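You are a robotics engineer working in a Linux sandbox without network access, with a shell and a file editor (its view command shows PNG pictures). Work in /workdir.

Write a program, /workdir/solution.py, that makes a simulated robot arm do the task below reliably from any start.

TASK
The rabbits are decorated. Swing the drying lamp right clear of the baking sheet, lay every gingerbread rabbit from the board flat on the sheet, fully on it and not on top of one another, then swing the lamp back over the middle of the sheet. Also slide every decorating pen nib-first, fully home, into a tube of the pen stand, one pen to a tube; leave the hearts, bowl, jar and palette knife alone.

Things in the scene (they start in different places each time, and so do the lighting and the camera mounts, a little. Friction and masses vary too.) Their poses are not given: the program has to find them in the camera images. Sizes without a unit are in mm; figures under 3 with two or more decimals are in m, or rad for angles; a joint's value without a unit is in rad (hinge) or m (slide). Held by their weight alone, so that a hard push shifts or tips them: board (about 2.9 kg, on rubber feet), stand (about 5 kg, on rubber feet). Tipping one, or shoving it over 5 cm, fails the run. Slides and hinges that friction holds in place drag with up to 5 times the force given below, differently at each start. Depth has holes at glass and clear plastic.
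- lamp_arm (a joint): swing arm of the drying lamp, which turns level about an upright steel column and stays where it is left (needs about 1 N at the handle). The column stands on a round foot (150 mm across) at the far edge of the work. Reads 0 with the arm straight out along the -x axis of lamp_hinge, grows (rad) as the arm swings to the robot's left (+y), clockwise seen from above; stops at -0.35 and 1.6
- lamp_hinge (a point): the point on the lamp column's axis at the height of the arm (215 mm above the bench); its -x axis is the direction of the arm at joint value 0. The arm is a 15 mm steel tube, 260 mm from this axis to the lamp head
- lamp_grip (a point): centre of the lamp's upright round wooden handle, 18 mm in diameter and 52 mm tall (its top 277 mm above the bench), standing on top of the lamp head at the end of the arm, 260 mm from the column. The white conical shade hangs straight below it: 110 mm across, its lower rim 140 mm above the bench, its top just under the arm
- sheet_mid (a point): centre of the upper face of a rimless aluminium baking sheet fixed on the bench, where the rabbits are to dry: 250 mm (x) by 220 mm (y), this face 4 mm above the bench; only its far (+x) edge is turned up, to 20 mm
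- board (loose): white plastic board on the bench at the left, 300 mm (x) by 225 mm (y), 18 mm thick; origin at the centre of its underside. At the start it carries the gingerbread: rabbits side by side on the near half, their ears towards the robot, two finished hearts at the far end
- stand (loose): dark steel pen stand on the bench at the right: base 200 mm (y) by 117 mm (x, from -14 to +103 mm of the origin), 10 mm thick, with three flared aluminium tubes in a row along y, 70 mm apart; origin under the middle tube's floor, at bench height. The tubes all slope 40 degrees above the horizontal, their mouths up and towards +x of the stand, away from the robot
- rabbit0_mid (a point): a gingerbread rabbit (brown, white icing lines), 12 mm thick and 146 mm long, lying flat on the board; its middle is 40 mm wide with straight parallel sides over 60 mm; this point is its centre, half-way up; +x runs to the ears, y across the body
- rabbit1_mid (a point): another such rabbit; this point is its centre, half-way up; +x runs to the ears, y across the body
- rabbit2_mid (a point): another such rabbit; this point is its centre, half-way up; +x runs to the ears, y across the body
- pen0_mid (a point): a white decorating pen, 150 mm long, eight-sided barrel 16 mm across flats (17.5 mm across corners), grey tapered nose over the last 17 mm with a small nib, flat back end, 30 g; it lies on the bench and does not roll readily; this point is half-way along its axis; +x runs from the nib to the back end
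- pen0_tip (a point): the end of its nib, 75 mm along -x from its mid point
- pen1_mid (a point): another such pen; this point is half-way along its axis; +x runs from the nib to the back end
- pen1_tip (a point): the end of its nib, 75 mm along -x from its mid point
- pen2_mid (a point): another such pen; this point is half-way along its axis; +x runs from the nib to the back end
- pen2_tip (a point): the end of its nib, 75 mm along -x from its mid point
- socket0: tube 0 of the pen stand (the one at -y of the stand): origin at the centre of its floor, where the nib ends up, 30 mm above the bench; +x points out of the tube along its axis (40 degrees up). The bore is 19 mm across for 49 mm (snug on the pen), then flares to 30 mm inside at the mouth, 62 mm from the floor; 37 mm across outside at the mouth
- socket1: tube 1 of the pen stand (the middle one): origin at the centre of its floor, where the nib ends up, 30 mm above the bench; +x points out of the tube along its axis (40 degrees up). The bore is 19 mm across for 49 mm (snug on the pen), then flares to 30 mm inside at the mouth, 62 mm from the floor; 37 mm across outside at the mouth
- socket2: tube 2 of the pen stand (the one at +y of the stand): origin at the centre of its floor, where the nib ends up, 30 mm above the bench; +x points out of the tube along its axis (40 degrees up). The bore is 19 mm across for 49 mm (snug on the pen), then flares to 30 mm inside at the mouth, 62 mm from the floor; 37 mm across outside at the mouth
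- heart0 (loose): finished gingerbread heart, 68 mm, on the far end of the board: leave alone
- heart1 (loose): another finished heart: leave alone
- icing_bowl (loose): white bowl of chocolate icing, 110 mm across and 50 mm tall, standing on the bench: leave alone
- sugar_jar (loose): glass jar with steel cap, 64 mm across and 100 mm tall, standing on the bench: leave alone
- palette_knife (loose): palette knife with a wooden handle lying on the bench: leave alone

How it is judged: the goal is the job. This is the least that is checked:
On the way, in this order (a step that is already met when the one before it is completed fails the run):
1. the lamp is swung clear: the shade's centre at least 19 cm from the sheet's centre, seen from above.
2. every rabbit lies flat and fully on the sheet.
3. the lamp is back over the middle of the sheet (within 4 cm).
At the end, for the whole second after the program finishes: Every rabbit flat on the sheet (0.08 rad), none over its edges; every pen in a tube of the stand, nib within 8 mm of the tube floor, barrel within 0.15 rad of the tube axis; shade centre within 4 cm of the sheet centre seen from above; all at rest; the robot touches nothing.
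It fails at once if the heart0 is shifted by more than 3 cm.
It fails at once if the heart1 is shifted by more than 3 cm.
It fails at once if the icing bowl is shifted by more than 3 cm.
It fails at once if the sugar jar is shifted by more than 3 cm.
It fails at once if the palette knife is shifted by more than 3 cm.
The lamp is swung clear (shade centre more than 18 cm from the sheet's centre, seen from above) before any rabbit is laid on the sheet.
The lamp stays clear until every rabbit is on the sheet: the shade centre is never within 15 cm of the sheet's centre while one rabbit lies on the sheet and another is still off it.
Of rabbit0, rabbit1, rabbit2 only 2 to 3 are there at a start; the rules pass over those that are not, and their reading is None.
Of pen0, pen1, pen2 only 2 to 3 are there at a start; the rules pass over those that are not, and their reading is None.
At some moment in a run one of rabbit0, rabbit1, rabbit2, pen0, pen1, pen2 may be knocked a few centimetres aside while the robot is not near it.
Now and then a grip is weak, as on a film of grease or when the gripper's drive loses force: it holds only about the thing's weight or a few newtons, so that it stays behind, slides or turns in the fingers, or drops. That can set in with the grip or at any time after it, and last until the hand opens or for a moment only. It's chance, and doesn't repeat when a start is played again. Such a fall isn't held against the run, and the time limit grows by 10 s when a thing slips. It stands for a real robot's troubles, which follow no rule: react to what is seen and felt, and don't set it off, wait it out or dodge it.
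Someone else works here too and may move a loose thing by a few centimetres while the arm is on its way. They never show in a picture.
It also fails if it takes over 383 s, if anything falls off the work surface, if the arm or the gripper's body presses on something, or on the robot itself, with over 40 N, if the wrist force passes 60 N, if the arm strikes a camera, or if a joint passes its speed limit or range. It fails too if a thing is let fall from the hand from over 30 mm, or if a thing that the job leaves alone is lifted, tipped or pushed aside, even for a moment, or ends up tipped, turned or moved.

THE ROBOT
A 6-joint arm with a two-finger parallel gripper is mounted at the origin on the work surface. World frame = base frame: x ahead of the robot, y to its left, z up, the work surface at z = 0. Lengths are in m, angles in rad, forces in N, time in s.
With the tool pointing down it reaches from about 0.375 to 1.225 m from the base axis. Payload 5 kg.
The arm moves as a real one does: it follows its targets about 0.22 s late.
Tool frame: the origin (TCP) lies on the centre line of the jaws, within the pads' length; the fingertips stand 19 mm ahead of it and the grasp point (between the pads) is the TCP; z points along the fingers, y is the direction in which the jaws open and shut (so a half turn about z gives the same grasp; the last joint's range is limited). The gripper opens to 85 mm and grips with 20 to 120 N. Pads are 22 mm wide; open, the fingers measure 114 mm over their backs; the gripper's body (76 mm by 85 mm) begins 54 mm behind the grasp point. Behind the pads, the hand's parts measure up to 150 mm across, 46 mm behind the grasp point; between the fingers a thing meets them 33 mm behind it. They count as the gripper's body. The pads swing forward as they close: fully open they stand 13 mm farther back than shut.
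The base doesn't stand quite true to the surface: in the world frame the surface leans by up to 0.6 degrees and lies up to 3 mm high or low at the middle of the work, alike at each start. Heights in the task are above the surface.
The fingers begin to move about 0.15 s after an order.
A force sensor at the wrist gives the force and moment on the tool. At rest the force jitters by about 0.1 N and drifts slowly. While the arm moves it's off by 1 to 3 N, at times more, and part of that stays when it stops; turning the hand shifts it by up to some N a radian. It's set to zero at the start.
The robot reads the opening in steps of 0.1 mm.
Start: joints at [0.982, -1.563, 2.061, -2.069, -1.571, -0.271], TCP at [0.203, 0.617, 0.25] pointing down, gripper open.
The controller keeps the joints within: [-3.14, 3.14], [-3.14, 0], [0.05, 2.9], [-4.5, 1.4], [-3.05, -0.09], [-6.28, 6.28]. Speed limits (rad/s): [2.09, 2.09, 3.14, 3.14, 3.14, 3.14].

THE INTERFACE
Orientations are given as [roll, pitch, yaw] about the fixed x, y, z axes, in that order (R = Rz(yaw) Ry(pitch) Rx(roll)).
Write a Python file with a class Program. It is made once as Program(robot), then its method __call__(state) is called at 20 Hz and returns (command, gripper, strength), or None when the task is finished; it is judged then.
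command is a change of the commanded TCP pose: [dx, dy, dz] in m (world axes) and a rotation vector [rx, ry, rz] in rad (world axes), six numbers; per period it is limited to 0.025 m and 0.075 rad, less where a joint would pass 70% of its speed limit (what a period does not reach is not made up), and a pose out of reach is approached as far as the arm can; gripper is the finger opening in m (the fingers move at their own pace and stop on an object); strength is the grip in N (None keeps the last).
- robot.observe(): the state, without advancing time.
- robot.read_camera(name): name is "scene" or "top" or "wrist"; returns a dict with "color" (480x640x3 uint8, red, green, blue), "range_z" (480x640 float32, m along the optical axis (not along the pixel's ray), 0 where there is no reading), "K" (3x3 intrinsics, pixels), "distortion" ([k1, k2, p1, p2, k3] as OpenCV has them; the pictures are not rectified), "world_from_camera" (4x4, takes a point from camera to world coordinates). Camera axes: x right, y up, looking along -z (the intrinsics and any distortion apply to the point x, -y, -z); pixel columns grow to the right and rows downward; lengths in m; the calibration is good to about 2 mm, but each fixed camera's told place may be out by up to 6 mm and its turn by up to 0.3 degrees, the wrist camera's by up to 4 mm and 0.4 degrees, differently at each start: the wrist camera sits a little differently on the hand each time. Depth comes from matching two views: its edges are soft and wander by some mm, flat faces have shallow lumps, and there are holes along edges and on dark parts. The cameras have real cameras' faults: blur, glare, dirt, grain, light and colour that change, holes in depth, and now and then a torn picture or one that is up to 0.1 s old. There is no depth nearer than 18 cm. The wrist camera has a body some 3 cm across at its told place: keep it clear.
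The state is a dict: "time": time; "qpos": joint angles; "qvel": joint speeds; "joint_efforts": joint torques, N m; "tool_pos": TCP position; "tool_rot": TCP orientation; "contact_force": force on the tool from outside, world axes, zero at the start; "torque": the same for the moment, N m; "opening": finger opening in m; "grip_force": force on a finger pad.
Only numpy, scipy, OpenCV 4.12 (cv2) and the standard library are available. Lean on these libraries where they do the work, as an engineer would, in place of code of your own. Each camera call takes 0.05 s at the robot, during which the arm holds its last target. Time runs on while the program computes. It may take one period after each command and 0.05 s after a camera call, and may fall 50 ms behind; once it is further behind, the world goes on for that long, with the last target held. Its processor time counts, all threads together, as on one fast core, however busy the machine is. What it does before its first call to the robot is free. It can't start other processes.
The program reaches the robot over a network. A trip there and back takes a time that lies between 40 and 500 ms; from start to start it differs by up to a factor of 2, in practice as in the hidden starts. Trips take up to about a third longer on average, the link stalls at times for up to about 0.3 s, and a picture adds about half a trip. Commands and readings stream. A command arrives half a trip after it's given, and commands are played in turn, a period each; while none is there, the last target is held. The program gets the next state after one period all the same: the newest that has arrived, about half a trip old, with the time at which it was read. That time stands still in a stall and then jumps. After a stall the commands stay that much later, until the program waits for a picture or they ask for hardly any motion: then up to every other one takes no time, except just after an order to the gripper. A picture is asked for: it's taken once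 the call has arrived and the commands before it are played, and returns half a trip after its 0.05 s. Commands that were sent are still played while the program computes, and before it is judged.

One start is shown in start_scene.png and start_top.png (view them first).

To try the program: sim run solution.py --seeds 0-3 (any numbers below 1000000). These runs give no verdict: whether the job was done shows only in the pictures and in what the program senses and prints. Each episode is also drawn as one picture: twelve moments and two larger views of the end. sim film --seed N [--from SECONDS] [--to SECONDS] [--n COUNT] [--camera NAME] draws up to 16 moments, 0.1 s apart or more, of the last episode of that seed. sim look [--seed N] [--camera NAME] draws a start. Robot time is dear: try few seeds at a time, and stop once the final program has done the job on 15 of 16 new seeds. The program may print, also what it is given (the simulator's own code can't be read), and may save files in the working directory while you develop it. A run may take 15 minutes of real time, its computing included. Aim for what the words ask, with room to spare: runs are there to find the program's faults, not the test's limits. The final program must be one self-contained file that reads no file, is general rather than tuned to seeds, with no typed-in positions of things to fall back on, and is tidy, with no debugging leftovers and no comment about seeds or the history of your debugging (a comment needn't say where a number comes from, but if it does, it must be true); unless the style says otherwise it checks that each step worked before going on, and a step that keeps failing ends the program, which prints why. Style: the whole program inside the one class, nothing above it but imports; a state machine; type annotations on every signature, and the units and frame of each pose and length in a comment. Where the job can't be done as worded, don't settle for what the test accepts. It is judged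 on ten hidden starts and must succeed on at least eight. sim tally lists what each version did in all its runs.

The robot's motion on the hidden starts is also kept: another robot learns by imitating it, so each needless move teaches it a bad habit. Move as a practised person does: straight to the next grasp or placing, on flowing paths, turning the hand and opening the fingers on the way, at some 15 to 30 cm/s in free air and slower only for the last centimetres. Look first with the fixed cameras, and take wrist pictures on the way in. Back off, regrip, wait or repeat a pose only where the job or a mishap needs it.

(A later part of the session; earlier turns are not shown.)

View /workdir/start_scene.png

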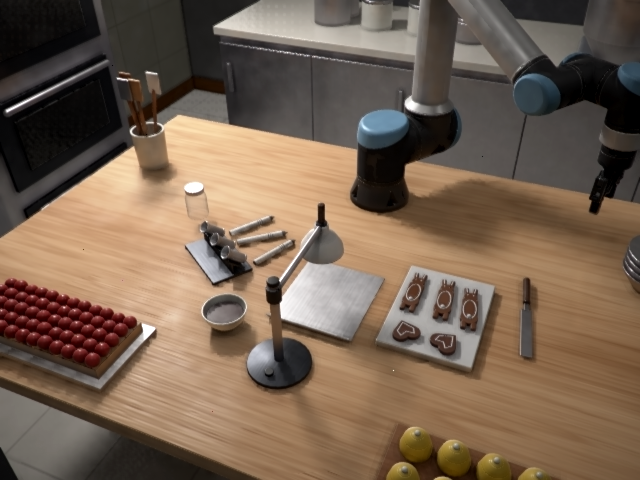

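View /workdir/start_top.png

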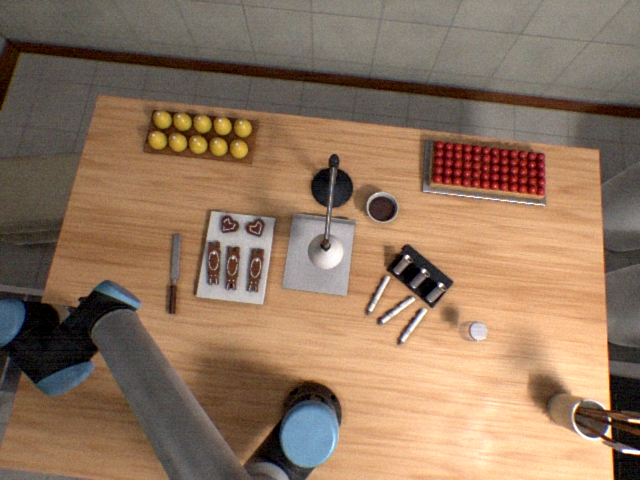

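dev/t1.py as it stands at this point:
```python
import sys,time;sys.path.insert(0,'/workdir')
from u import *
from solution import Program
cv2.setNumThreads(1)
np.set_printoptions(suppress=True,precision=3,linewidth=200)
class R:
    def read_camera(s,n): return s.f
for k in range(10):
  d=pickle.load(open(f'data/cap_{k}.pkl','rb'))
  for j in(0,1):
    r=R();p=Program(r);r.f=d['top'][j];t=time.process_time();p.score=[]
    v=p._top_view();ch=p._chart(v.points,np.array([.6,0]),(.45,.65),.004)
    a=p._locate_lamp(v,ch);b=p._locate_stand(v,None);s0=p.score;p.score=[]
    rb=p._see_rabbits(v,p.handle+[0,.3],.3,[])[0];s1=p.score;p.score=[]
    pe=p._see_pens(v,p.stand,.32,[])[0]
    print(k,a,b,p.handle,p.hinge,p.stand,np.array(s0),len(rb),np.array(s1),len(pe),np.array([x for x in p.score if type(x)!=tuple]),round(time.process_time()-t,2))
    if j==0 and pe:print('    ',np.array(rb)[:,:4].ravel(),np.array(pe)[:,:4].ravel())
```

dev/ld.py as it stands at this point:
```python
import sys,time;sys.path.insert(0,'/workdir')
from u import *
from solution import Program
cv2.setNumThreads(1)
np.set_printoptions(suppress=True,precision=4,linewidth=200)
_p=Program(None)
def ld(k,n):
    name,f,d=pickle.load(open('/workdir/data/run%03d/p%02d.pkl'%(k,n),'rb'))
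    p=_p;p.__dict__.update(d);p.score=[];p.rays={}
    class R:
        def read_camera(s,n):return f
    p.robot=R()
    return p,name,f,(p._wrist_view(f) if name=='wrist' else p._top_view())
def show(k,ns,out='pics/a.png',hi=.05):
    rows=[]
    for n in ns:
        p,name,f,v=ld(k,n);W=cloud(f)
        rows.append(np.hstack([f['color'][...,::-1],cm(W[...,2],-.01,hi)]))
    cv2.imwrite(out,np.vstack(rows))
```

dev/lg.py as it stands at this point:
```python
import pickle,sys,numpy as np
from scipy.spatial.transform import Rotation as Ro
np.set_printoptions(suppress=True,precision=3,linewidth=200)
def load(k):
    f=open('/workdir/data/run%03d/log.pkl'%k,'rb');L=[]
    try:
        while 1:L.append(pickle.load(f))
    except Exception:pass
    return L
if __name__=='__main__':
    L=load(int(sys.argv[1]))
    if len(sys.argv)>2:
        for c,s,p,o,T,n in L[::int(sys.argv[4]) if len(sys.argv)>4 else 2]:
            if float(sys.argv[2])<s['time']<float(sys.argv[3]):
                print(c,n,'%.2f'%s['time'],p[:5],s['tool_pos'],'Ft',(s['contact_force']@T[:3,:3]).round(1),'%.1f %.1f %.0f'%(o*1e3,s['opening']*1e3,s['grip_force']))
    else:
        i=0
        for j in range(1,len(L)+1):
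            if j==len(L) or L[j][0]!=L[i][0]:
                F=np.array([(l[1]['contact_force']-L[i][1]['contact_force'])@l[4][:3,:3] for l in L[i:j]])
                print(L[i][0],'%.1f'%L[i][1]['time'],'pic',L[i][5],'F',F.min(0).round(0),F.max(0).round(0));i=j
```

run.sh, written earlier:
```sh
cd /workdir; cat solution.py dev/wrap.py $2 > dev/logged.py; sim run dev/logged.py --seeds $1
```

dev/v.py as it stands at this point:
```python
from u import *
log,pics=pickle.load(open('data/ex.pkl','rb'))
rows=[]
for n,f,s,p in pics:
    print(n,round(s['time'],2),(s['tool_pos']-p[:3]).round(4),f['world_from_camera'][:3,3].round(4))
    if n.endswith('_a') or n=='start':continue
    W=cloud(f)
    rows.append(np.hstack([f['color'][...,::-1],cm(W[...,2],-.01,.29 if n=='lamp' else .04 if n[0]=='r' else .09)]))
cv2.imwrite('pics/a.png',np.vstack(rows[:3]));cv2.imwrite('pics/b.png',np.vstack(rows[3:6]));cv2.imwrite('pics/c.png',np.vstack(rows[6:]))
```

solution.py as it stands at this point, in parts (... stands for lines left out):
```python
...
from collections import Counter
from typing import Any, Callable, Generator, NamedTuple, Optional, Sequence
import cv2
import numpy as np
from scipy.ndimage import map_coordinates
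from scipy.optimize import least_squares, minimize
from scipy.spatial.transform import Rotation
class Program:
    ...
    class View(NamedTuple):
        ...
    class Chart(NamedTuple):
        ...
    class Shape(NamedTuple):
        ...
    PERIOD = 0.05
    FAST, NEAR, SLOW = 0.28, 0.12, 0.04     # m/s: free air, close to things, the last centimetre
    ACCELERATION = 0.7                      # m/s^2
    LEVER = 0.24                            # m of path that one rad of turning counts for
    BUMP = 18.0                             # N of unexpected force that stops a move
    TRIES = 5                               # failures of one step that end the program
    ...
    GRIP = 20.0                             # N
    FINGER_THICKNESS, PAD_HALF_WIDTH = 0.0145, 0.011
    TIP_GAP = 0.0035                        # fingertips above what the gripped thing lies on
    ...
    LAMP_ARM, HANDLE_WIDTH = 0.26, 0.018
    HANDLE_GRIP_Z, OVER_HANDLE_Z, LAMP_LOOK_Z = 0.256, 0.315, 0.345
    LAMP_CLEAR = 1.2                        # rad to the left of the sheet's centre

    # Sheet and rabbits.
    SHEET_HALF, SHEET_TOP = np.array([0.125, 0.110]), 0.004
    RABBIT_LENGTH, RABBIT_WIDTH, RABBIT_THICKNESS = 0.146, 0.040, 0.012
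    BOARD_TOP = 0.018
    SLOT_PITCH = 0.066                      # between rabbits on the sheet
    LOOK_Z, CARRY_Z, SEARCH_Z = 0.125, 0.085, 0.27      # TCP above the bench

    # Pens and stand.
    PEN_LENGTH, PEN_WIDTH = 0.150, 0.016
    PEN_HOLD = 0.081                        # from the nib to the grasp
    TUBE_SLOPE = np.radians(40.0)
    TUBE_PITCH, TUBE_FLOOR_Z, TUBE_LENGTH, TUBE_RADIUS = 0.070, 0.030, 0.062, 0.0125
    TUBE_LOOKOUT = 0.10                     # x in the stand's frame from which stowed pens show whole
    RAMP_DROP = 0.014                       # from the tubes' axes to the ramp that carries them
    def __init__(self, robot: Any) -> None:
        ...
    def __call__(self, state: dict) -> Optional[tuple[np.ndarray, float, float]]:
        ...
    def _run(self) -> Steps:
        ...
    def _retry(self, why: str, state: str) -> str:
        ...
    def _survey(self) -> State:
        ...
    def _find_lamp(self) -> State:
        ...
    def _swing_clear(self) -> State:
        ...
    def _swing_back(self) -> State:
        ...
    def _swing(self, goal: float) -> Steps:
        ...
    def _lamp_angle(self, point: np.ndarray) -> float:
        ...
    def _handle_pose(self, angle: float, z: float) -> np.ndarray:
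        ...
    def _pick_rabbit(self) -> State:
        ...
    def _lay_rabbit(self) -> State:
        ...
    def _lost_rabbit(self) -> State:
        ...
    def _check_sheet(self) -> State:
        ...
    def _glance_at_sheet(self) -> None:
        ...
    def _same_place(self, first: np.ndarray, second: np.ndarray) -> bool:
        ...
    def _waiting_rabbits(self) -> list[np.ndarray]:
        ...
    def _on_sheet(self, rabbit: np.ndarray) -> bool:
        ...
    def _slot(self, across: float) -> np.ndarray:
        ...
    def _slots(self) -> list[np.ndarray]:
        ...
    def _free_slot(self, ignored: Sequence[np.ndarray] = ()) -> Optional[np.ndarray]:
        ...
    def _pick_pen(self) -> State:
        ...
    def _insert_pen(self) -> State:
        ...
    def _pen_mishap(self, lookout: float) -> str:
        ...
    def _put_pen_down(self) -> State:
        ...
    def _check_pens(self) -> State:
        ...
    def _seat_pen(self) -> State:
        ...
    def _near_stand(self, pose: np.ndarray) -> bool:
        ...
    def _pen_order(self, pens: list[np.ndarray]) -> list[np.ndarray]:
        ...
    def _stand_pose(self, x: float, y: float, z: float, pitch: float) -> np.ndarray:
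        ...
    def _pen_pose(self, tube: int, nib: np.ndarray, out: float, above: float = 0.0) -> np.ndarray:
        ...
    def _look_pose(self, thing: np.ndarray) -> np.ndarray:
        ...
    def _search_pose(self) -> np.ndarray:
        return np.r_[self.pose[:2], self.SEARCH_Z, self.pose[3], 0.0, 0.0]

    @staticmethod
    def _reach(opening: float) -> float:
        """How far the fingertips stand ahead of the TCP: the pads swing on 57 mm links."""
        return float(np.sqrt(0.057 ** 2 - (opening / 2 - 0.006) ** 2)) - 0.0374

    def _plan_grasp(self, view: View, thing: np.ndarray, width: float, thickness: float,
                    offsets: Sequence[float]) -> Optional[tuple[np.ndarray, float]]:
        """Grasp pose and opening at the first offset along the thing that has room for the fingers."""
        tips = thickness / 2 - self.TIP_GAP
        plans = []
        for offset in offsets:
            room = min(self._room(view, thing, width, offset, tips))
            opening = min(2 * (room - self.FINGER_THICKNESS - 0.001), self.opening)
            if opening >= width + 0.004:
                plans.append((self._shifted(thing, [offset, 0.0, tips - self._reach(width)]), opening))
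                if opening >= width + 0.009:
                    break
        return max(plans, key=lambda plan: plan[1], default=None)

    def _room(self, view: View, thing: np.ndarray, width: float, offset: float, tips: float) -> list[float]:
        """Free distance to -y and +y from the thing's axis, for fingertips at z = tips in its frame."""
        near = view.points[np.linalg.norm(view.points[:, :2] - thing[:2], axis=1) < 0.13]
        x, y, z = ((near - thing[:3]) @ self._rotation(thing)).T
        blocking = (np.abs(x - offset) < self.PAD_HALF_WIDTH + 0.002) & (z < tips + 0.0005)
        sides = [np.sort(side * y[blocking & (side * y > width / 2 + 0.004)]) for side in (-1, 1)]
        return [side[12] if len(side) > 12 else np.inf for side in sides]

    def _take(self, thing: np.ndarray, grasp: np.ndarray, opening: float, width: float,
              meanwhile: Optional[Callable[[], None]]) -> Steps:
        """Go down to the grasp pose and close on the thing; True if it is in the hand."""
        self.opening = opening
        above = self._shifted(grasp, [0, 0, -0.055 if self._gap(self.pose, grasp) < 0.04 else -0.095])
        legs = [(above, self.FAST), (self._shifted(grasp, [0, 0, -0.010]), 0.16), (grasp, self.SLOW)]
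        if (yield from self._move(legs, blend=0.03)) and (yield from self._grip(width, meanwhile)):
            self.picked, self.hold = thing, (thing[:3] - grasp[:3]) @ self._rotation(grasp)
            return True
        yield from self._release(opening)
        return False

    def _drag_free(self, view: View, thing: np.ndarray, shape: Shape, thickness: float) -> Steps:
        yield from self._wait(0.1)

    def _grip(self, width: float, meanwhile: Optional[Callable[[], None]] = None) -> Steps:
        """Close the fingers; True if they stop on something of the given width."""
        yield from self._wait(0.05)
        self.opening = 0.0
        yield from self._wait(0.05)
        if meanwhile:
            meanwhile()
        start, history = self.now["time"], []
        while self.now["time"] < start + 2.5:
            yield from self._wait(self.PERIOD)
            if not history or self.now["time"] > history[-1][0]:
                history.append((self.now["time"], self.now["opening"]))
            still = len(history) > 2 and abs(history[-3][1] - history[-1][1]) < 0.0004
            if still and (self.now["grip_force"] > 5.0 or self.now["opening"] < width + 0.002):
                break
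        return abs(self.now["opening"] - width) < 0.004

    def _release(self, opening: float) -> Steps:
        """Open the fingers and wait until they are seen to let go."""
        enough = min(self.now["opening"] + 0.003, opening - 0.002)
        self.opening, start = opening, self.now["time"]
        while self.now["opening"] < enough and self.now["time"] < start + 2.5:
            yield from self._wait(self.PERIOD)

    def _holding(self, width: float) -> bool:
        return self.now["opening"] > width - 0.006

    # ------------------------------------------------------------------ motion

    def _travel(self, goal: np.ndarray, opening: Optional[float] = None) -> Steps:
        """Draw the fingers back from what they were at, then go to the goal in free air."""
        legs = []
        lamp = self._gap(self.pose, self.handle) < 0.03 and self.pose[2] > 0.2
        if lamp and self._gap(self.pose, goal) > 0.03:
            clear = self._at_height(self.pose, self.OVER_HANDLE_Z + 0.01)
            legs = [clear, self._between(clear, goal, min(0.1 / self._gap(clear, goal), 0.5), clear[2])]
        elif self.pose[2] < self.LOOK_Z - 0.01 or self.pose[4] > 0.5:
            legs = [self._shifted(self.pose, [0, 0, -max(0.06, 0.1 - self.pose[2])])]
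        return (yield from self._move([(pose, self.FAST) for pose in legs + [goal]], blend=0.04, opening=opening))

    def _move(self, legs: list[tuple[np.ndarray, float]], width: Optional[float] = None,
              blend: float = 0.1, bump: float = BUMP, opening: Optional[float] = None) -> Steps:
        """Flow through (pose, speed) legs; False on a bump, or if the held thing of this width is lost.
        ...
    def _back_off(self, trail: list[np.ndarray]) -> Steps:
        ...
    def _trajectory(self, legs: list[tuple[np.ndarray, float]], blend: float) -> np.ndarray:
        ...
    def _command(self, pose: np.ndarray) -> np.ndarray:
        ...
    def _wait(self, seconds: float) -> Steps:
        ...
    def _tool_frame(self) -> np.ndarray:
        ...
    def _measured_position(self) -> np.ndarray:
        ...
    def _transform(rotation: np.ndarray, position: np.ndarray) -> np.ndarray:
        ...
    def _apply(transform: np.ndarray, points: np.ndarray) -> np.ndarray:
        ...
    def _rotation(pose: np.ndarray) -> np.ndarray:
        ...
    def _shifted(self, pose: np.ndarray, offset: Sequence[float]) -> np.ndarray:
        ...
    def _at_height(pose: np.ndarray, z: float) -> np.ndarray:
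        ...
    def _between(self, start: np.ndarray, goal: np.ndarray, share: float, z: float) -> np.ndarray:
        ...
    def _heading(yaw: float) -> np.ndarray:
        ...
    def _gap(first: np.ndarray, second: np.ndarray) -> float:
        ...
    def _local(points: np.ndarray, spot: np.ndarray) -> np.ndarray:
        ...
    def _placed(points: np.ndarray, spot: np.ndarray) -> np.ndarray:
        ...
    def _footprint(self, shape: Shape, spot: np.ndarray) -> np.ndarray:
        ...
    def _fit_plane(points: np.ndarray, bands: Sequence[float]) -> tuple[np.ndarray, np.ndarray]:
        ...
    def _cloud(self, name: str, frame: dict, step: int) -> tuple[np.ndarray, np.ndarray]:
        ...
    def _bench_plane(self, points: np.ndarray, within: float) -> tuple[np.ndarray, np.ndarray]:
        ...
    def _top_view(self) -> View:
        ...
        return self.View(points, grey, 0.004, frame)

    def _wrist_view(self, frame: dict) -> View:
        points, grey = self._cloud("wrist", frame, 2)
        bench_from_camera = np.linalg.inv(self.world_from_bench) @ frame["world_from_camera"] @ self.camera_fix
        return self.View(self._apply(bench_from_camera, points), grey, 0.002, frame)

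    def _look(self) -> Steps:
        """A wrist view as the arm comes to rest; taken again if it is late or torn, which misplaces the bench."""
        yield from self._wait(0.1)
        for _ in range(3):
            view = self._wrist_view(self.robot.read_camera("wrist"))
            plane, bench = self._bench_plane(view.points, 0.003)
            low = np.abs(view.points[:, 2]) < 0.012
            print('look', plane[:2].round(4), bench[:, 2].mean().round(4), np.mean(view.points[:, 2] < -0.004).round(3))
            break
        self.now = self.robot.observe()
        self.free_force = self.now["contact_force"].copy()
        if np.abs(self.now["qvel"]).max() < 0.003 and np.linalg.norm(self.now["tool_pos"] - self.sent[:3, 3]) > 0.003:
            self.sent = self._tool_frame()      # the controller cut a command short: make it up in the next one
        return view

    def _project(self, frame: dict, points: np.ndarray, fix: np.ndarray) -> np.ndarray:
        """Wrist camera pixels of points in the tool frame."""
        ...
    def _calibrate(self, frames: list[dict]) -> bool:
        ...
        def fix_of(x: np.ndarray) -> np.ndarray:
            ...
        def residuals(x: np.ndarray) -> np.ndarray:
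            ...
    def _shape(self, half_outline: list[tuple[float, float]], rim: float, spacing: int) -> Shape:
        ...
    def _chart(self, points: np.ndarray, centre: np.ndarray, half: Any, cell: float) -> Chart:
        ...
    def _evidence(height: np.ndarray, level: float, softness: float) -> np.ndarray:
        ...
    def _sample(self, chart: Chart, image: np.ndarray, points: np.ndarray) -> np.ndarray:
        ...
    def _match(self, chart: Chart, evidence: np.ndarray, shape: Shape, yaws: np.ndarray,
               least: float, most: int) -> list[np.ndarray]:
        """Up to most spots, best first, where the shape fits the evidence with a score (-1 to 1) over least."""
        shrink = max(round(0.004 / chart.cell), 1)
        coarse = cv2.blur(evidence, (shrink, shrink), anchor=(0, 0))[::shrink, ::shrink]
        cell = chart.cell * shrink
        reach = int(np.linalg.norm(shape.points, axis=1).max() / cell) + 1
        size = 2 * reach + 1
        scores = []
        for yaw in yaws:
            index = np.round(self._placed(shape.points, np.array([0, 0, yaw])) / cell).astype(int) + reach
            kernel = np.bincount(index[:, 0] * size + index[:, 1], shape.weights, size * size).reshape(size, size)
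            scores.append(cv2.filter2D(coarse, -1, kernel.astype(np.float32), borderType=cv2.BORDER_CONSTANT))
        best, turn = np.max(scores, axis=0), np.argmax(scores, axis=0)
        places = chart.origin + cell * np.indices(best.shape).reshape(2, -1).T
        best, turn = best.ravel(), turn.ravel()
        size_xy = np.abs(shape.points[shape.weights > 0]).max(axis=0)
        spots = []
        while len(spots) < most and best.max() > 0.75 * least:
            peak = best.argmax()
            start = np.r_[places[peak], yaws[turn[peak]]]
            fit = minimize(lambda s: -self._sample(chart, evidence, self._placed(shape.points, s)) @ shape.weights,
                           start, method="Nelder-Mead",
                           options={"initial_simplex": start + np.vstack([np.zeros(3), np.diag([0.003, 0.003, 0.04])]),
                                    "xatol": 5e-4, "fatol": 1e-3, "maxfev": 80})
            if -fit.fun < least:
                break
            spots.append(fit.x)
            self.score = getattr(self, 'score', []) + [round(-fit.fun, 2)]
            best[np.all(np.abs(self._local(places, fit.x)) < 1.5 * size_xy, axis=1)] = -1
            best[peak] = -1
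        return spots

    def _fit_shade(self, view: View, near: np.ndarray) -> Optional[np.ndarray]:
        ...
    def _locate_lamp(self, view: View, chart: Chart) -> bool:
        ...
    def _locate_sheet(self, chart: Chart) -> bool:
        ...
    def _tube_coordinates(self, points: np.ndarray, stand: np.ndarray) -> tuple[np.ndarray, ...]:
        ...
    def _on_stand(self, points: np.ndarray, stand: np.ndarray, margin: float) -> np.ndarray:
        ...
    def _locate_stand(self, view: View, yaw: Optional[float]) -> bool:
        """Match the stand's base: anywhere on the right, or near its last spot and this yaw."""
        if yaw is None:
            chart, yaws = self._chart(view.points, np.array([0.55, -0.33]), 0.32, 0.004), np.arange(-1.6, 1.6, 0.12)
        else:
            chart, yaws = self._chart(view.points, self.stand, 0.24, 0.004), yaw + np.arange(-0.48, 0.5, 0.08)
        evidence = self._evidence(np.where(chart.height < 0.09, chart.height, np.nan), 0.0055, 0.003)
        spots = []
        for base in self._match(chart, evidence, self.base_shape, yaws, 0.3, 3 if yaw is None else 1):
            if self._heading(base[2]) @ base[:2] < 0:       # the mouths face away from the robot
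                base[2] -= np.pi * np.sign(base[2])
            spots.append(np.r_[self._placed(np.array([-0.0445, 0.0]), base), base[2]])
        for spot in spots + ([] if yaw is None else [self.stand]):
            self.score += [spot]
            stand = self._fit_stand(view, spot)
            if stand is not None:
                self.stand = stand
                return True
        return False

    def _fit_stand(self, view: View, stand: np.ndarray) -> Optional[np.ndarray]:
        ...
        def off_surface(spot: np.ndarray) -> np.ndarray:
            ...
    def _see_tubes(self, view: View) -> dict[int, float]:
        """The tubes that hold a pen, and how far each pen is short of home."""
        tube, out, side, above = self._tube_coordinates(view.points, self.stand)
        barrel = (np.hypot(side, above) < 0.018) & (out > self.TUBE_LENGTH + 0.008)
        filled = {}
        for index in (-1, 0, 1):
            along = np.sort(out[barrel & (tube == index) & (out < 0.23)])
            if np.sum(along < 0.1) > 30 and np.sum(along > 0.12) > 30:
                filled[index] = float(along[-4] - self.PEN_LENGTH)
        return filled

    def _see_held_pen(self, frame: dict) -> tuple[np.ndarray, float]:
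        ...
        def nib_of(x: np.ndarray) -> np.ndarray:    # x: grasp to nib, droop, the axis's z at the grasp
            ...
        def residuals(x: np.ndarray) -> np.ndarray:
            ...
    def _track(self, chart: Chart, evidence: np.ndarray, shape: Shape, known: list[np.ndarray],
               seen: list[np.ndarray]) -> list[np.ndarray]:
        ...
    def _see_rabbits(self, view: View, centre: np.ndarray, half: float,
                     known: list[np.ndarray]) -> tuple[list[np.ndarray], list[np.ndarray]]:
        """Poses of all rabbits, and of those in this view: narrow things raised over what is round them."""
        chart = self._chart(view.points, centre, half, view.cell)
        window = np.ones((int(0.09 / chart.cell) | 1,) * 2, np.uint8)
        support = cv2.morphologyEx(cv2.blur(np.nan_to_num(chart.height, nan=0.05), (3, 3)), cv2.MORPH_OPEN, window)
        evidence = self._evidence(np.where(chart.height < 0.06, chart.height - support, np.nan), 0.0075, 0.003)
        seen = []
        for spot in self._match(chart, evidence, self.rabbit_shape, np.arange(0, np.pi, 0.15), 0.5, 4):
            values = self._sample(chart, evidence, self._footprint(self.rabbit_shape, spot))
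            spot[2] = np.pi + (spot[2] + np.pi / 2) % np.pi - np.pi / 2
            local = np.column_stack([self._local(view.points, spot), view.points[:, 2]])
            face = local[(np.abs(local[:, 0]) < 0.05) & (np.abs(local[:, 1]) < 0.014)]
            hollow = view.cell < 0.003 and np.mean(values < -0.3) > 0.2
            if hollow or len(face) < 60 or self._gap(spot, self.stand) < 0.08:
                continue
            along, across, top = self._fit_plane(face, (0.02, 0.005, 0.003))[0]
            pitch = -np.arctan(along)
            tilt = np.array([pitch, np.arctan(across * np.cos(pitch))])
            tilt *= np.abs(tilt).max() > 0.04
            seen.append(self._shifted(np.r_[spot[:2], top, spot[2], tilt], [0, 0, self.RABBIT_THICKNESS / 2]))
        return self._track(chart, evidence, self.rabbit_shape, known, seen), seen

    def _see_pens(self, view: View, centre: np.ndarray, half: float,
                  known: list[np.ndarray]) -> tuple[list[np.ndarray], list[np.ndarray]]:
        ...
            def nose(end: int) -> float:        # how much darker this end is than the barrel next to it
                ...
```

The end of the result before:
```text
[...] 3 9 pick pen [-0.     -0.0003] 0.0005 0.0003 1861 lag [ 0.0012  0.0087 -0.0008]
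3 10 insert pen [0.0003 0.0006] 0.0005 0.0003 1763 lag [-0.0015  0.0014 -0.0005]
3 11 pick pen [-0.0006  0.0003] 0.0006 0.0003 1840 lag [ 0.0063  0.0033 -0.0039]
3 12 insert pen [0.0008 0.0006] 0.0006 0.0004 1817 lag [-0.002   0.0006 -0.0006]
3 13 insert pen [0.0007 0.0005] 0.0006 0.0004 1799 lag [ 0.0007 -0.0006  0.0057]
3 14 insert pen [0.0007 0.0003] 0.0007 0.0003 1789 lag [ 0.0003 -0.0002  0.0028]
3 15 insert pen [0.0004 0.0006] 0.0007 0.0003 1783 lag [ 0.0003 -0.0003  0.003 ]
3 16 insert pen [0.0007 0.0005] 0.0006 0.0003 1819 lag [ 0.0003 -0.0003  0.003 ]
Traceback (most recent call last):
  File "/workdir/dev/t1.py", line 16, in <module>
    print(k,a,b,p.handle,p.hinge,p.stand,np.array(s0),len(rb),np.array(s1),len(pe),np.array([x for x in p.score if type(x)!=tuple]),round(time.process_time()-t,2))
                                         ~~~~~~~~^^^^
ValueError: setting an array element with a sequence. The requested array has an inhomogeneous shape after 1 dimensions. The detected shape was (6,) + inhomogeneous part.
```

```bash
cd /workdir; python3 - <<'E'
s=open('solution.py').read()
s=s.replace("            self.score += [spot]\n","")
s=s.replace('''            if np.sum(along < 0.1) > 30 and np.sum(along > 0.12) > 30:
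                filled[index] = float(along[-4] - self.PEN_LENGTH)''','''            if np.sum(along < 0.1) > 30 and np.sum(along > 0.12) > 30:
                end = np.percentile(along[along < np.percentile(along, 90) + 0.015], 98)
                filled[index] = float(end - self.PEN_LENGTH)''')
open('solution.py','w').write(s)
E
cat > dev/stale.py <<'E'
import numpy as np, pickle
class Program:
    def __init__(s, robot): s.r=robot; s.g=s.main()
    def __call__(s, st):
        c=next(s.g,None)
        return None if c is None else (c,.085,20)
    def main(s):
        P=[]
        for i in range(44):
            for v in (.003,.006,.007,.007): yield np.r_[0,0,v*(-1)**i,0,0,0]
            P.append(s.r.read_camera('wrist'))
        pickle.dump(P,open('/workdir/data/stale.pkl','wb'))
E
sim run dev/stale.py --seeds 2; python3 dev/t1.py | grep -E "True|False" | cut -c1-200; python3 - <<'E'
import sys;sys.path.insert(0,'dev')
from ld import *
p,_,f,v=ld(2,14);print(p._see_tubes(v))
P=pickle.load(open('data/stale.pkl','rb'));T=[];ref=np.median([f['color'][330:,:150,1] for f in P],0)
for f in P:
    v=p._wrist_view(f);pl,b=p._bench_plane(v.points,.03);print(f['world_from_camera'][2,3].round(4),b[:,2].mean().round(4),b[:,2].std().round(4),end=' | ')
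    T.append(cv2.resize(f['color'][...,::-1],(200,150)))
T+=[T[0]*0]*4
cv2.imwrite('pics/a.png',np.vstack([np.hstack(T[i*8:i*8+8]) for i in range(6)]))
E
```

View /workdir/pics/a.png

```text
seed 2: stopped at 21.21 s: the program stopped with an error, or used up its computing time (21.21 s)
  peaks (forces smoothed over 0.04 s; joint_speed as a share of its limit): {'wrist_N': 0.95, 'joint_speed': 0.06}
  printed:
    Traceback (most recent call last):
      File "/workdir/dev/stale.py", line 5, in __call__
        c=next(s.g,None)
      File "/workdir/dev/stale.py", line 12, in main
        pickle.dump(P,open('/workdir/data/stale.pkl','wb'))
        ~~~~~~~~~~~^^^^^^^^^^^^^^^^^^^^^^^^^^^^^^^^^^^^^^^^
    OSError: [Errno 27] File too large
seed 2 drawn, picture: /workdir/pics/film_17_2.png
1 run
0 True True [0.512 0.082] [0.765 0.022] [ 0.458 -0.286 -0.65 ] [0.69 0.81 0.53 0.46 0.96] 3 [0.71 0.64 0.64] 2 [0.65 0.63] 0.63
0 True True [0.512 0.085] [0.764 0.021] [ 0.459 -0.286 -0.648] [0.7  0.79 0.53 0.46 0.97] 3 [0.74 0.69 0.66] 2 [0.68 0.65] 0.65
1 True True [0.497 0.004] [0.754 0.044] [ 0.44  -0.293 -0.657] [0.71 0.83 0.48 0.48 0.98] 3 [0.72 0.68 0.5 ] 3 [0.7  0.68 0.67] 0.68
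1 True True [0.498 0.005] [0.755 0.044] [ 0.442 -0.292 -0.68 ] [0.74 0.8  0.52 0.49 0.98] 3 [0.67 0.66 0.58] 3 [0.7  0.66 0.64] 0.64
2 True True [0.493 0.053] [0.751 0.024] [ 0.462 -0.294 -0.553] [0.72 0.83 0.49 0.48 0.96] 4 [0.7  0.66 0.65 0.51] 2 [0.72 0.73 0.51] 0.66
2 True True [0.493 0.053] [0.752 0.023] [ 0.462 -0.295 -0.578] [0.71 0.85 0.5  0.47 0.97] 3 [0.66 0.65 0.58] 2 [0.7  0.69 0.53] 0.65
3 True True [ 0.489 -0.046] [0.739 0.023] [ 0.453 -0.298 -0.599] [0.73 0.84 0.5  0.48 0.98] 4 [0.69 0.72 0.7  0.54] 3 [0.71 0.7  0.65] 0.64
3 True True [ 0.487 -0.044] [0.739 0.02 ] [ 0.453 -0.296 -0.651] [0.74 0.84 0.5  0.47 0.97] 3 [0.69 0.73 0.65] 3 [0.7  0.74 0.62] 0.65
4 True True [0.52  0.061] [0.778 0.026] [ 0.455 -0.293 -0.646] [0.76 0.78 0.52 0.48 0.97] 2 [0.73 0.68] 3 [0.72 0.7  0.64] 0.67
4 True True [0.519 0.06 ] [0.777 0.028] [ 0.455 -0.294 -0.645] [0.74 0.78 0.53 0.46 0.96] 3 [0.72 0.63 0.52] 3 [0.69 0.71 0.67] 0.68
5 True True [ 0.522 -0.028] [0.774 0.037] [ 0.47  -0.308 -0.518] [0.71 0.8  0.49 0.47 0.97] 3 [0.68 0.68 0.71] 3 [0.72 0.7  0.59] 0.64
5 True True [ 0.522 -0.027] [0.775 0.035] [ 0.469 -0.307 -0.499] [0.71 0.78 0.49 0.47 0.96] 4 [0.69 0.7  0.66 0.5 ] 3 [0.73 0.7  0.63] 0.64
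6 True True [0.513 0.104] [0.76  0.024] [ 0.475 -0.307 -0.592] [0.67 0.79 0.48 0.49 0.97] 2 [0.65 0.67] 2 [0.69 0.63] 0.62
6 True True [0.512 0.103] [0.76  0.026] [ 0.479 -0.309 -0.596] [0.7  0.79 0.49 0.46 0.97] 2 [0.69 0.66] 2 [0.69 0.71] 0.62
7 True True [0.505 0.012] [0.764 0.038] [ 0.458 -0.318 -0.656] [0.71 0.8  0.49 0.48 0.96] 3 [0.67 0.64 0.62] 2 [0.72 0.68] 0.64
7 True True [0.506 0.012] [0.765 0.036] [ 0.457 -0.318 -0.636] [0.73 0.81 0.5  0.5  0.98] 3 [0.71 0.66 0.62] 2 [0.67 0.66] 0.61
8 True True [0.496 0.087] [0.75  0.033] [ 0.455 -0.296 -0.669] [0.74 0.78 0.52 0.49 0.97] 3 [0.7  0.7  0.67] 3 [0.72 0.67 0.66] 0.62
8 True True [0.495 0.087] [0.749 0.032] [ 0.457 -0.296 -0.681] [0.75 0.8  0.52 0.47 0.96] 4 [0.71 0.66 0.61 0.52] 3 [0.66 0.69 0.63] 0.63
9 True True [0.522 0.055] [0.78  0.023] [ 0.451 -0.28  -0.633] [0.7  0.84 0.48 0.46 0.97] 3 [0.72 0.68 0.64] 3 [0.71 0.67 0.69] 0.67
9 True True [0.521 0.056] [0.779 0.025] [ 0.45 -0.28 -0.66] [0.72 0.82 0.48 0.46 0.98] 3 [0.7  0.66 0.66] 3 [0.68 0.69 0.67] 0.64
{0: 0.0019785548782627893, 1: 0.0018930048042595238}
Traceback (most recent call last):
  File "<stdin>", line 4, in <module>
_pickle.UnpicklingError: pickle data was truncated
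```

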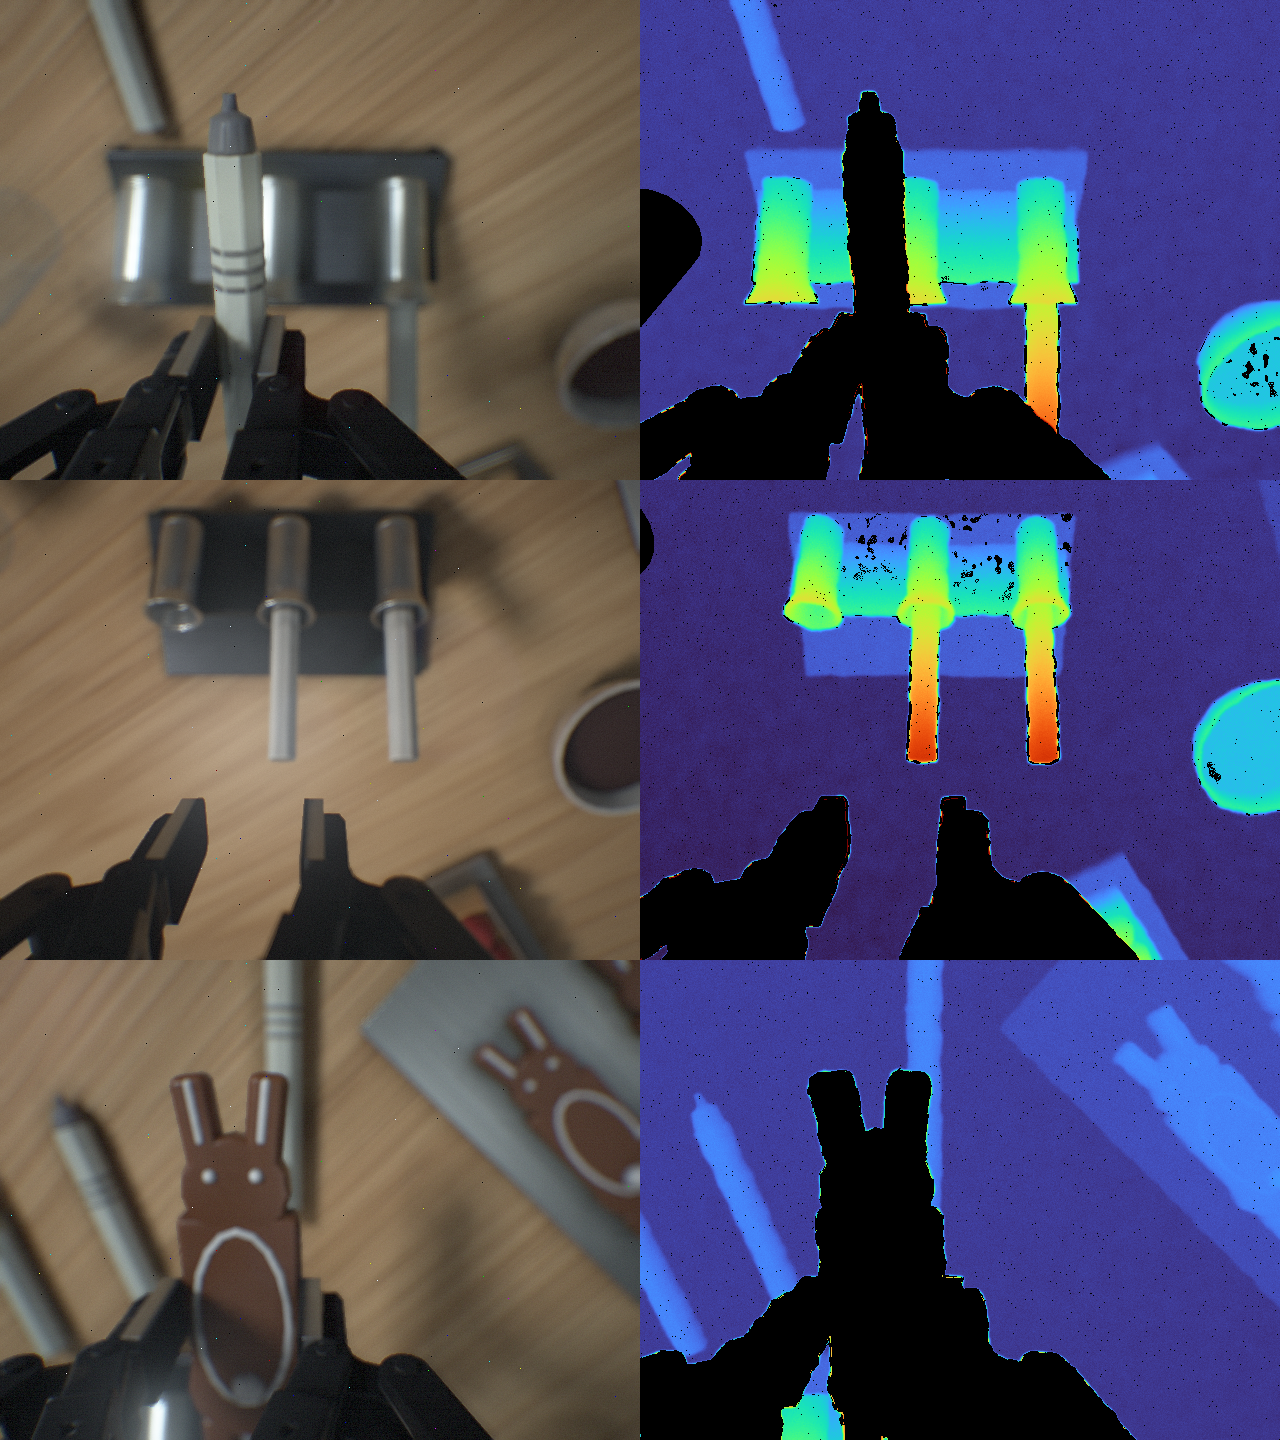

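```bash
cd /workdir; python3 - <<'E'
import sys;sys.path.insert(0,'dev')
from ld import *
p,_,f,v=ld(2,14)
u=pickle._Unpickler(open('data/stale.pkl','rb'))
try:u.load()
except Exception as e:print(e)
P=[x for st in u.metastack+[u.stack] for x in st if type(x)==dict and 'K' in x];print(len(P));T=[]
for f in P:
    v=p._wrist_view(f);pl,b=p._bench_plane(v.points,.03);print(f['world_from_camera'][2,3].round(4),b[:,2].mean().round(4),b[:,2].std().round(4),end=' | ')
    T.append(cv2.resize(f['color'][...,::-1],(200,150)))
T+=[T[0]*0]*8
cv2.imwrite('pics/a.png',np.vstack([np.hstack(T[i*8:i*8+8]) for i in range(len(T)//8)]))
E
```

View /workdir/pics/a.png

```text

31
0.3768 0.0001 0.0009 | 0.3943 -0.0001 0.0009 | 0.3751 0.0002 0.0009 | 0.3938 -0.0001 0.0009 | 0.377 0.0001 0.0009 | 0.3943 -0.0 0.0009 | 0.377 0.0001 0.0009 | 0.3957 -0.0 0.0009 | 0.3751 0.0001 0.0009 | 0.3962 -0.0 0.001 | 0.377 0.0001 0.0009 | 0.3942 -0.0001 0.0009 | 0.3772 0.0001 0.0009 | 0.3957 -0.0001 0.0009 | 0.377 0.0001 0.0009 | 0.3943 -0.0 0.001 | 0.377 0.0001 0.0009 | 0.3943 -0.0 0.0009 | 0.377 0.0001 0.0009 | 0.3943 -0.0 0.0009 | 0.377 0.0001 0.0009 | 0.3943 -0.0 0.0009 | 0.3774 0.0001 0.001 | 0.3956 -0.0 0.0009 | 0.375 0.0001 0.0009 | 0.3959 -0.0 0.0009 | 0.3756 0.0001 0.0009 | 0.3961 -0.0 0.0009 | 0.3773 0.0001 0.0009 | 0.3957 -0.0 0.0009 | 0.3771 0.0001 0.0009 |
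```

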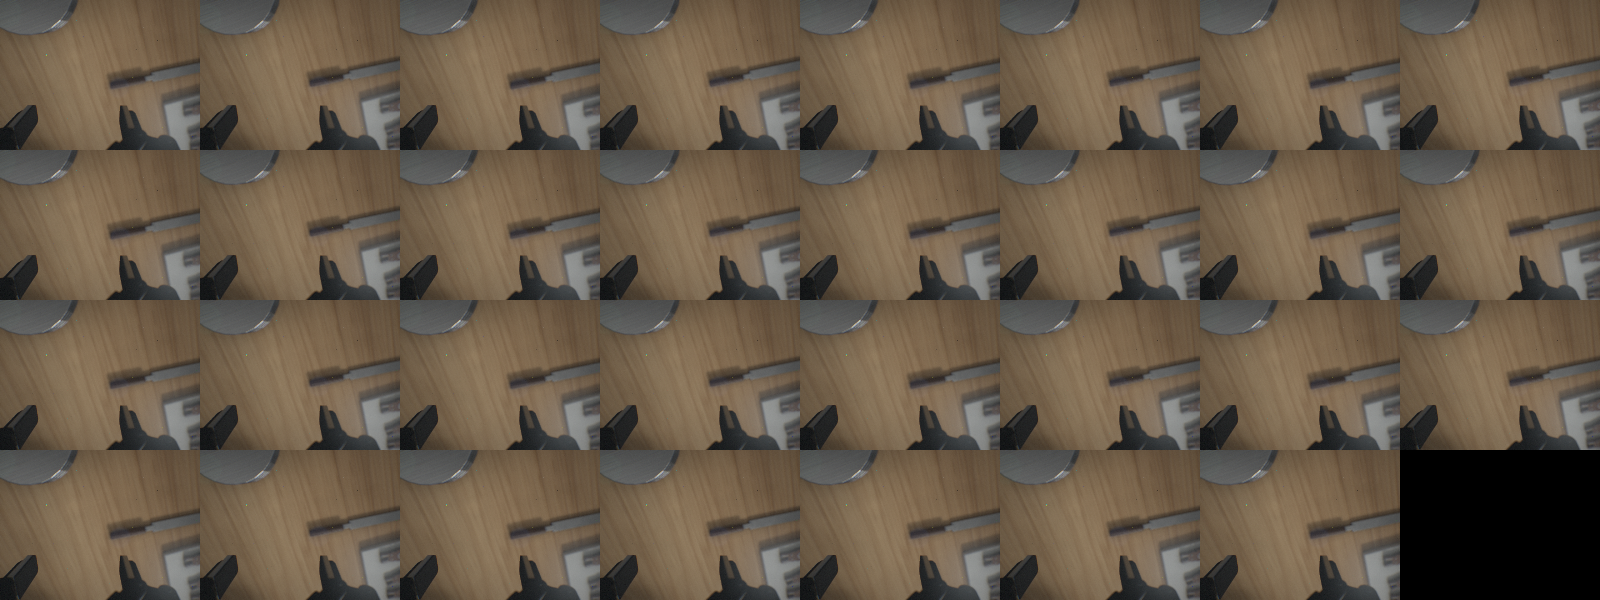

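```bash
cd /workdir; rm data/stale.pkl; python3 - <<'E'
s=open('solution.py').read()
a=s.index('    def _look(');b=s.index('        self.now = self.robot.observe()')
s=s[:a]+'''    def _look(self) -> Steps:
        """A wrist view as the arm comes to rest; taken again if late or torn, which misplaces the bench in it."""
        yield from self._wait(0.1)
        for _ in range(2):
            view = self._wrist_view(self.robot.read_camera("wrist"))
            heights = view.points[::7, 2]
            halves = np.array_split(np.r_[heights[heights > -0.02], 0.0, 0.0], 2)
            lowest = np.array([np.percentile(half, 3) for half in halves])
            if np.all((lowest > -0.0028) & (lowest < 0.0012)):
                break
            print('retake', lowest)
'''+s[b:]
s=s.replace('''            legs = [self._shifted(self.pose, [0, 0, -max(0.06, 0.1 - self.pose[2])])]
''','''            legs = [self._shifted(self.pose, [0, 0, -max(0.06, 0.1 - self.pose[2])])]
        last = legs[-1] if legs else self.pose
        across = self._gap(last, goal)
        if across > 0.09 and abs(last[2] - goal[2]) < 0.5 * across:     # arch over, to come down on the goal
            legs.append(self._between(last, goal, 1 - 0.055 / across, goal[2] + 0.03))
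''')
s=s.replace("LOOK_Z, CARRY_Z, SEARCH_Z = 0.125,","LOOK_Z, CARRY_Z, SEARCH_Z = 0.120,")
s=s.replace('''        while len(spots) < most and best.max() > 0.75 * least:
            peak = best.argmax()
''','''        for _ in range(most):
            peak = best.argmax()
            if best[peak] < 0.75 * least:
                break
''')
s=s.replace('''            if -fit.fun < least:
                break
            spots.append(fit.x)
            self.score = getattr(self, 'score', []) + [round(-fit.fun, 2)]
''','''            if -fit.fun > least:
                spots.append(fit.x)
            self.score = getattr(self, 'score', []) + [round(-fit.fun, 2)]
''')
s=s.replace("np.arange(0, np.pi, 0.15), 0.5, 4)","np.arange(0, np.pi, 0.15), 0.5, 5)")
s=s.replace("chart.height - support, np.nan), 0.0075, 0.003)","chart.height - support, np.nan),\n                                  0.0065 if coarse else 0.0075, 0.003)")
s=s.replace('''        chart = self._chart(view.points, centre, half, view.cell)
        window''','''        coarse = view.cell > 0.003
        chart = self._chart(view.points, centre, half, view.cell)
        window''').replace("hollow = view.cell < 0.003 and","hollow = not coarse and")
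a=s.index('    def _plan_grasp(');b=s.index('    def _take(')
s=s[:a]+'''    def _surroundings(self, view: View, thing: np.ndarray) -> np.ndarray:
        """Points round a thing, in its frame: those in view, and the tubes and stowed pens, seen or not."""
        points = [view.points[np.linalg.norm(view.points[:, :2] - thing[:2], axis=1) < 0.16]]
        for tube in (-1, 0, 1):
            floor = self._stand_pose(0.0, tube * self.TUBE_PITCH, self.TUBE_FLOOR_Z, self.TUBE_SLOPE)
            out, turn = np.mgrid[0:self.PEN_LENGTH if tube in self.tubes else self.TUBE_LENGTH:0.002,
                                 0:2 * np.pi:0.4].reshape(2, -1)
            radius = np.interp(out, [0.049, 0.062, 0.063], [self.TUBE_RADIUS, 0.0185, self.PEN_WIDTH / 2])
            points.append(floor[:3] + np.column_stack([-out, radius * np.cos(turn), radius * np.sin(turn)])
                          @ self._rotation(floor).T)
        return (np.vstack(points) - thing[:3]) @ self._rotation(thing)

    def _hand_fits(self, local: np.ndarray) -> bool:
        """Whether knuckles, body and camera keep clear of points given from the fingertips, tool axes."""
        x, y, z = local.T
        knuckles = (z < -0.035) & (np.abs(x) < 0.023) & (np.abs(y) < np.interp(-z, [0.035, 0.06], [0.045, 0.07]))
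        body = (z < -0.068) & (np.abs(x) < 0.042) & (np.abs(y) < 0.05)
        camera = (z < -0.12) & (x > 0) & (x < 0.105) & (np.abs(y) < 0.05)
        return np.sum(knuckles | body | camera) < 25

    def _plan_grasp(self, view: View, thing: np.ndarray, width: float, thickness: float,
                    offsets: Sequence[float]) -> Optional[tuple[np.ndarray, float]]:
        """Grasp pose and opening at the first offset along the thing with room for the hand, if any has."""
        local = self._surroundings(view, thing)
        for tips in (thickness / 2 - self.TIP_GAP, -0.0005):        # the usual depth, then a shallow one
            raised = local[local[:, 2] < tips + 0.0005]
            plans = []
            for offset in offsets:
                x, y = np.abs(raised[:, :2] - [offset, 0.0]).T
                beside = np.sort(y[(x < self.PAD_HALF_WIDTH + 0.002) & (y > width / 2 + 0.004)])
                room = beside[12] if len(beside) > 12 else np.inf
                opening = min(2 * (room - self.FINGER_THICKNESS - 0.001), self.opening)
                if opening >= width + 0.004 and self._hand_fits(raised - [offset, 0.0, tips]):
                    plans.append((self._shifted(thing, [offset, 0.0, tips - self._reach(width)]), opening))
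                    if opening >= width + 0.009:
                        break
            if plans:
                return max(plans, key=lambda plan: plan[1])
        return None

'''+s[b:]
a=s.index('    def _drag_free(');b=s.index('    def _grip(')
s=s[:a]+'''    def _drag_free(self, view: View, thing: np.ndarray, shape: Shape, thickness: float) -> Steps:
        """Rest the shut fingertips on a hemmed-in thing and slide it towards the freest side."""
        local = self._surroundings(view, thing)
        size = shape.points[shape.weights > 0].max(axis=0)
        others = local[(local[:, 2] < thickness / 2 - 0.005) & np.any(np.abs(local[:, :2]) > size + 0.003, axis=1)]
        hollows = local[local[:, 2] > thickness / 2 + 0.008]

        def hindrance(slide: np.ndarray) -> float:
            swept = np.abs(others[:, :2] - slide * 0.6) < size + np.abs(slide) * 0.6 - 0.001
            return np.sum(np.all(swept, axis=1)) + np.sum(np.linalg.norm(hollows[:, :2] - slide, axis=1) < 0.015)
        slides = np.array([(0.0, 0.026), (0.0, -0.026), (0.065, 0.0), (-0.065, 0.0)])
        bias = (0, 0, 40, 150) if size[1] > self.PEN_WIDTH else (150, 150, 0, 40)     # a pen would roll sideways
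        slide = slides[np.argmin([hindrance(s) + b for s, b in zip(slides, bias)])]
        offsets = [x for x in (0.0, 0.025, -0.025, 0.05, -0.05)
                   if self._hand_fits(local - [x, 0.0, -thickness / 2])
                   and np.sum(np.all(np.abs(others[:, :2] - [x, 0.0]) < 0.016, axis=1)
                              & (others[:, 2] < -thickness / 2 - 0.002)) < 12]
        if not offsets:
            return
        touch = self._shifted(thing, [offsets[0], 0.0, -thickness / 2 - self._reach(0.0) - 0.003])
        self.opening = 0.0
        if not (yield from self._move([(self._shifted(touch, [0, 0, -0.06]), self.FAST),
                                       (self._shifted(touch, [0, 0, -0.008]), self.NEAR), (touch, 0.02)], blend=0.03)):
            return
        yield from self._wait(0.7)
        force, down = self.now["contact_force"].copy(), self._rotation(touch)[:, 2]

        def pressing() -> float:
            return float((force - self.now["contact_force"]) @ down)
        while pressing() < 1.5 and (self.pose - touch)[:3] @ down < 0.008:
            yield self._command(self._shifted(self.pose, [0.0, 0.0, 5e-5]))
        yield self._command(self._shifted(self.pose, [0.0, 0.0, (self._measured_position() - self.pose[:3]) @ down]))
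        count = int(np.linalg.norm(slide) / 0.0012)
        for _ in range(count):
            yield self._command(self._shifted(self.pose, np.r_[slide / count, np.clip(5 - pressing(), -20, 5) * 2e-6]))
        yield from self._wait(0.2)
        thing[:3] += self._rotation(thing)[:, :2] @ slide

'''+s[b:]
open('solution.py','w').write(s)
E
python3 - <<'E'
import sys,glob;sys.path.insert(0,'dev')
from ld import *
for k in (2,3):
  for n in range(3,len(glob.glob('data/run%03d/p*'%k))):
    p,name,f,v=ld(k,n)
    if name=='wrist':
        h=v.points[::7,2];print(np.array([np.percentile(x,3) for x in np.array_split(h[h>-.02],2)])*1000,end=' ')
E
python3 dev/t1.py | grep -E "True|False" | cut -c85-200
cat > dev/force_drag.py <<'E'

_Logged = Program
class Program(_Logged):
    dragged=()
    def _plan_grasp(s, view, thing, width, *a):
        if width not in s.dragged: return None
        return _Base._plan_grasp(s, view, thing, width, *a)
    def _drag_free(s, view, thing, shape, th):
        s.dragged+=(s.RABBIT_WIDTH if shape is s.rabbit_shape else s.PEN_WIDTH,)
        print('drag from',thing.round(3)); yield from _Base._drag_free(s,view,thing,shape,th); print('to',thing.round(3))
    def _take(s,thing,*a):
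        print('take',thing.round(3)); return (yield from _Base._take(s,thing,*a))
E
bash dev/run.sh 3 dev/force_drag.py; python3 dev/lg.py 4
```

```text
[-1.0583 -1.1725] [-0.4554 -0.4437] [-0.4803 -0.5469] [-0.5234 -0.6166] [-0.3249 -0.1428] [-0.426  -0.1875] [-0.3314 -0.0215] [-0.4912 -0.0375] [-0.4581 -0.0574] [-0.7549 -0.6311] [-0.9838 -0.9484] [-1.2371 -1.3593] [-0.7458 -0.7226] [-0.6242 -0.7951] [-0.811  -0.8382] [-0.6797 -0.6595] [-0.8052 -0.5579] [-0.7055 -0.5453] [-0.7175 -0.4125] [-0.7376 -0.4323] [-0.7265 -0.4285] [-0.7384 -0.4092] [-0.7008 -0.4177] 0.96] 3 [0.69 0.67 0.58 0.43 0.45] 2 [0.65 0.63 0.45] 0.64
0.97] 3 [0.72 0.7  0.61 0.42 0.4 ] 2 [0.68 0.65 0.48] 0.63
0.98] 2 [0.7  0.62 0.46 0.45 0.44] 3 [0.7  0.68 0.67] 0.63
0.98] 3 [0.67 0.61 0.52 0.49 0.4 ] 3 [0.7  0.66 0.64] 0.65
0.96] 4 [0.65 0.61 0.59 0.52 0.42] 2 [0.72 0.73 0.51] 0.64
0.97] 4 [0.64 0.63 0.5  0.5  0.42] 2 [0.7  0.69 0.53] 0.63
8 0.98] 4 [0.7  0.63 0.64 0.55 0.4 ] 3 [0.71 0.7  0.65] 0.64
7 0.97] 4 [0.7  0.7  0.58 0.52 0.4 ] 3 [0.7  0.74 0.62] 0.66
0.97] 3 [0.71 0.59 0.5  0.41 0.4 ] 3 [0.72 0.7  0.64] 0.62
0.96] 3 [0.74 0.58 0.54 0.38 0.39] 3 [0.69 0.71 0.67] 0.61
7 0.97] 3 [0.64 0.64 0.69 0.48 0.43] 3 [0.72 0.7  0.59] 0.63
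7 0.96] 4 [0.67 0.65 0.61 0.52 0.39] 3 [0.73 0.7  0.63] 0.63
0.97] 3 [0.67 0.61 0.52 0.49 0.48] 2 [0.69 0.63 0.43] 0.62
0.97] 2 [0.65 0.64 0.45 0.43] 2 [0.69 0.71 0.48 0.45] 0.65
0.96] 3 [0.63 0.57 0.55 0.47 0.42] 2 [0.72 0.68] 0.64
0.98] 3 [0.66 0.63 0.54 0.44 0.44] 2 [0.67 0.66] 0.65
0.97] 3 [0.71 0.69 0.67 0.45 0.4 ] 3 [0.72 0.67 0.66 0.48] 0.66
0.96] 4 [0.68 0.65 0.55 0.53] 3 [0.66 0.69 0.63 0.44] 0.65
0.97] 4 [0.7  0.67 0.58 0.53 0.46] 3 [0.71 0.67 0.69 0.48] 0.65
8] 3 [0.65 0.59 0.63 0.49 0.46] 3 [0.68 0.69 0.67 0.47] 0.66
seed 3: stopped at 9.13 s: the program stopped with an error, or used up its computing time (9.13 s, 0.36 s of it while the program computed)
  peaks (forces smoothed over 0.04 s; joint_speed as a share of its limit): {'wrist_N': 6.6, 'joint_speed': 0.39}
  printed:
    Traceback (most recent call last):
      File "/workdir/dev/logged.py", line 1229, in __call__
        o=_Base.__call__(s,st)
      File "/workdir/dev/logged.py", line 125, in __call__
        command = next(self.machine, None)
      File "/workdir/dev/logged.py", line 131, in _run
        state = yield from self.states[state]()
                ^^^^^^^^^^^^^^^^^^^^^^^^^^^^^^^
      File "/workdir/dev/logged.py", line 1224, in g
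        return (yield from fn())
                ^^^^^^^^^^^^^^^
      File "/workdir/dev/logged.py", line 185, in _swing_clear
        yield from self._swing(self._lamp_angle(self.sheet) - self.LAMP_CLEAR)
      File "/workdir/dev/logged.py", line 220, in _swing
        shade = self._fit_shade((yield from self._look()), self.pose[:2])
                                 ^^^^^^^^^^^^^^^^^^^^^^^
      File "/workdir/dev/logged.py", line 856, in _look
        self.now = self.robot.observe()
                   ^^^^^^^^^^^^^^^^^^
    AttributeError: 'R' object has no attribute 'observe'
    /workdir/data/run004
seed 3 drawn, picture: /workdir/pics/film_18_3.png
1 run
find lamp 0.0 pic 2 F [-2. -2. -3.] [5. 1. 3.]
swing clear 4.7 pic 3 F [-3. -7. -2.] [5. 2. 4.]
```

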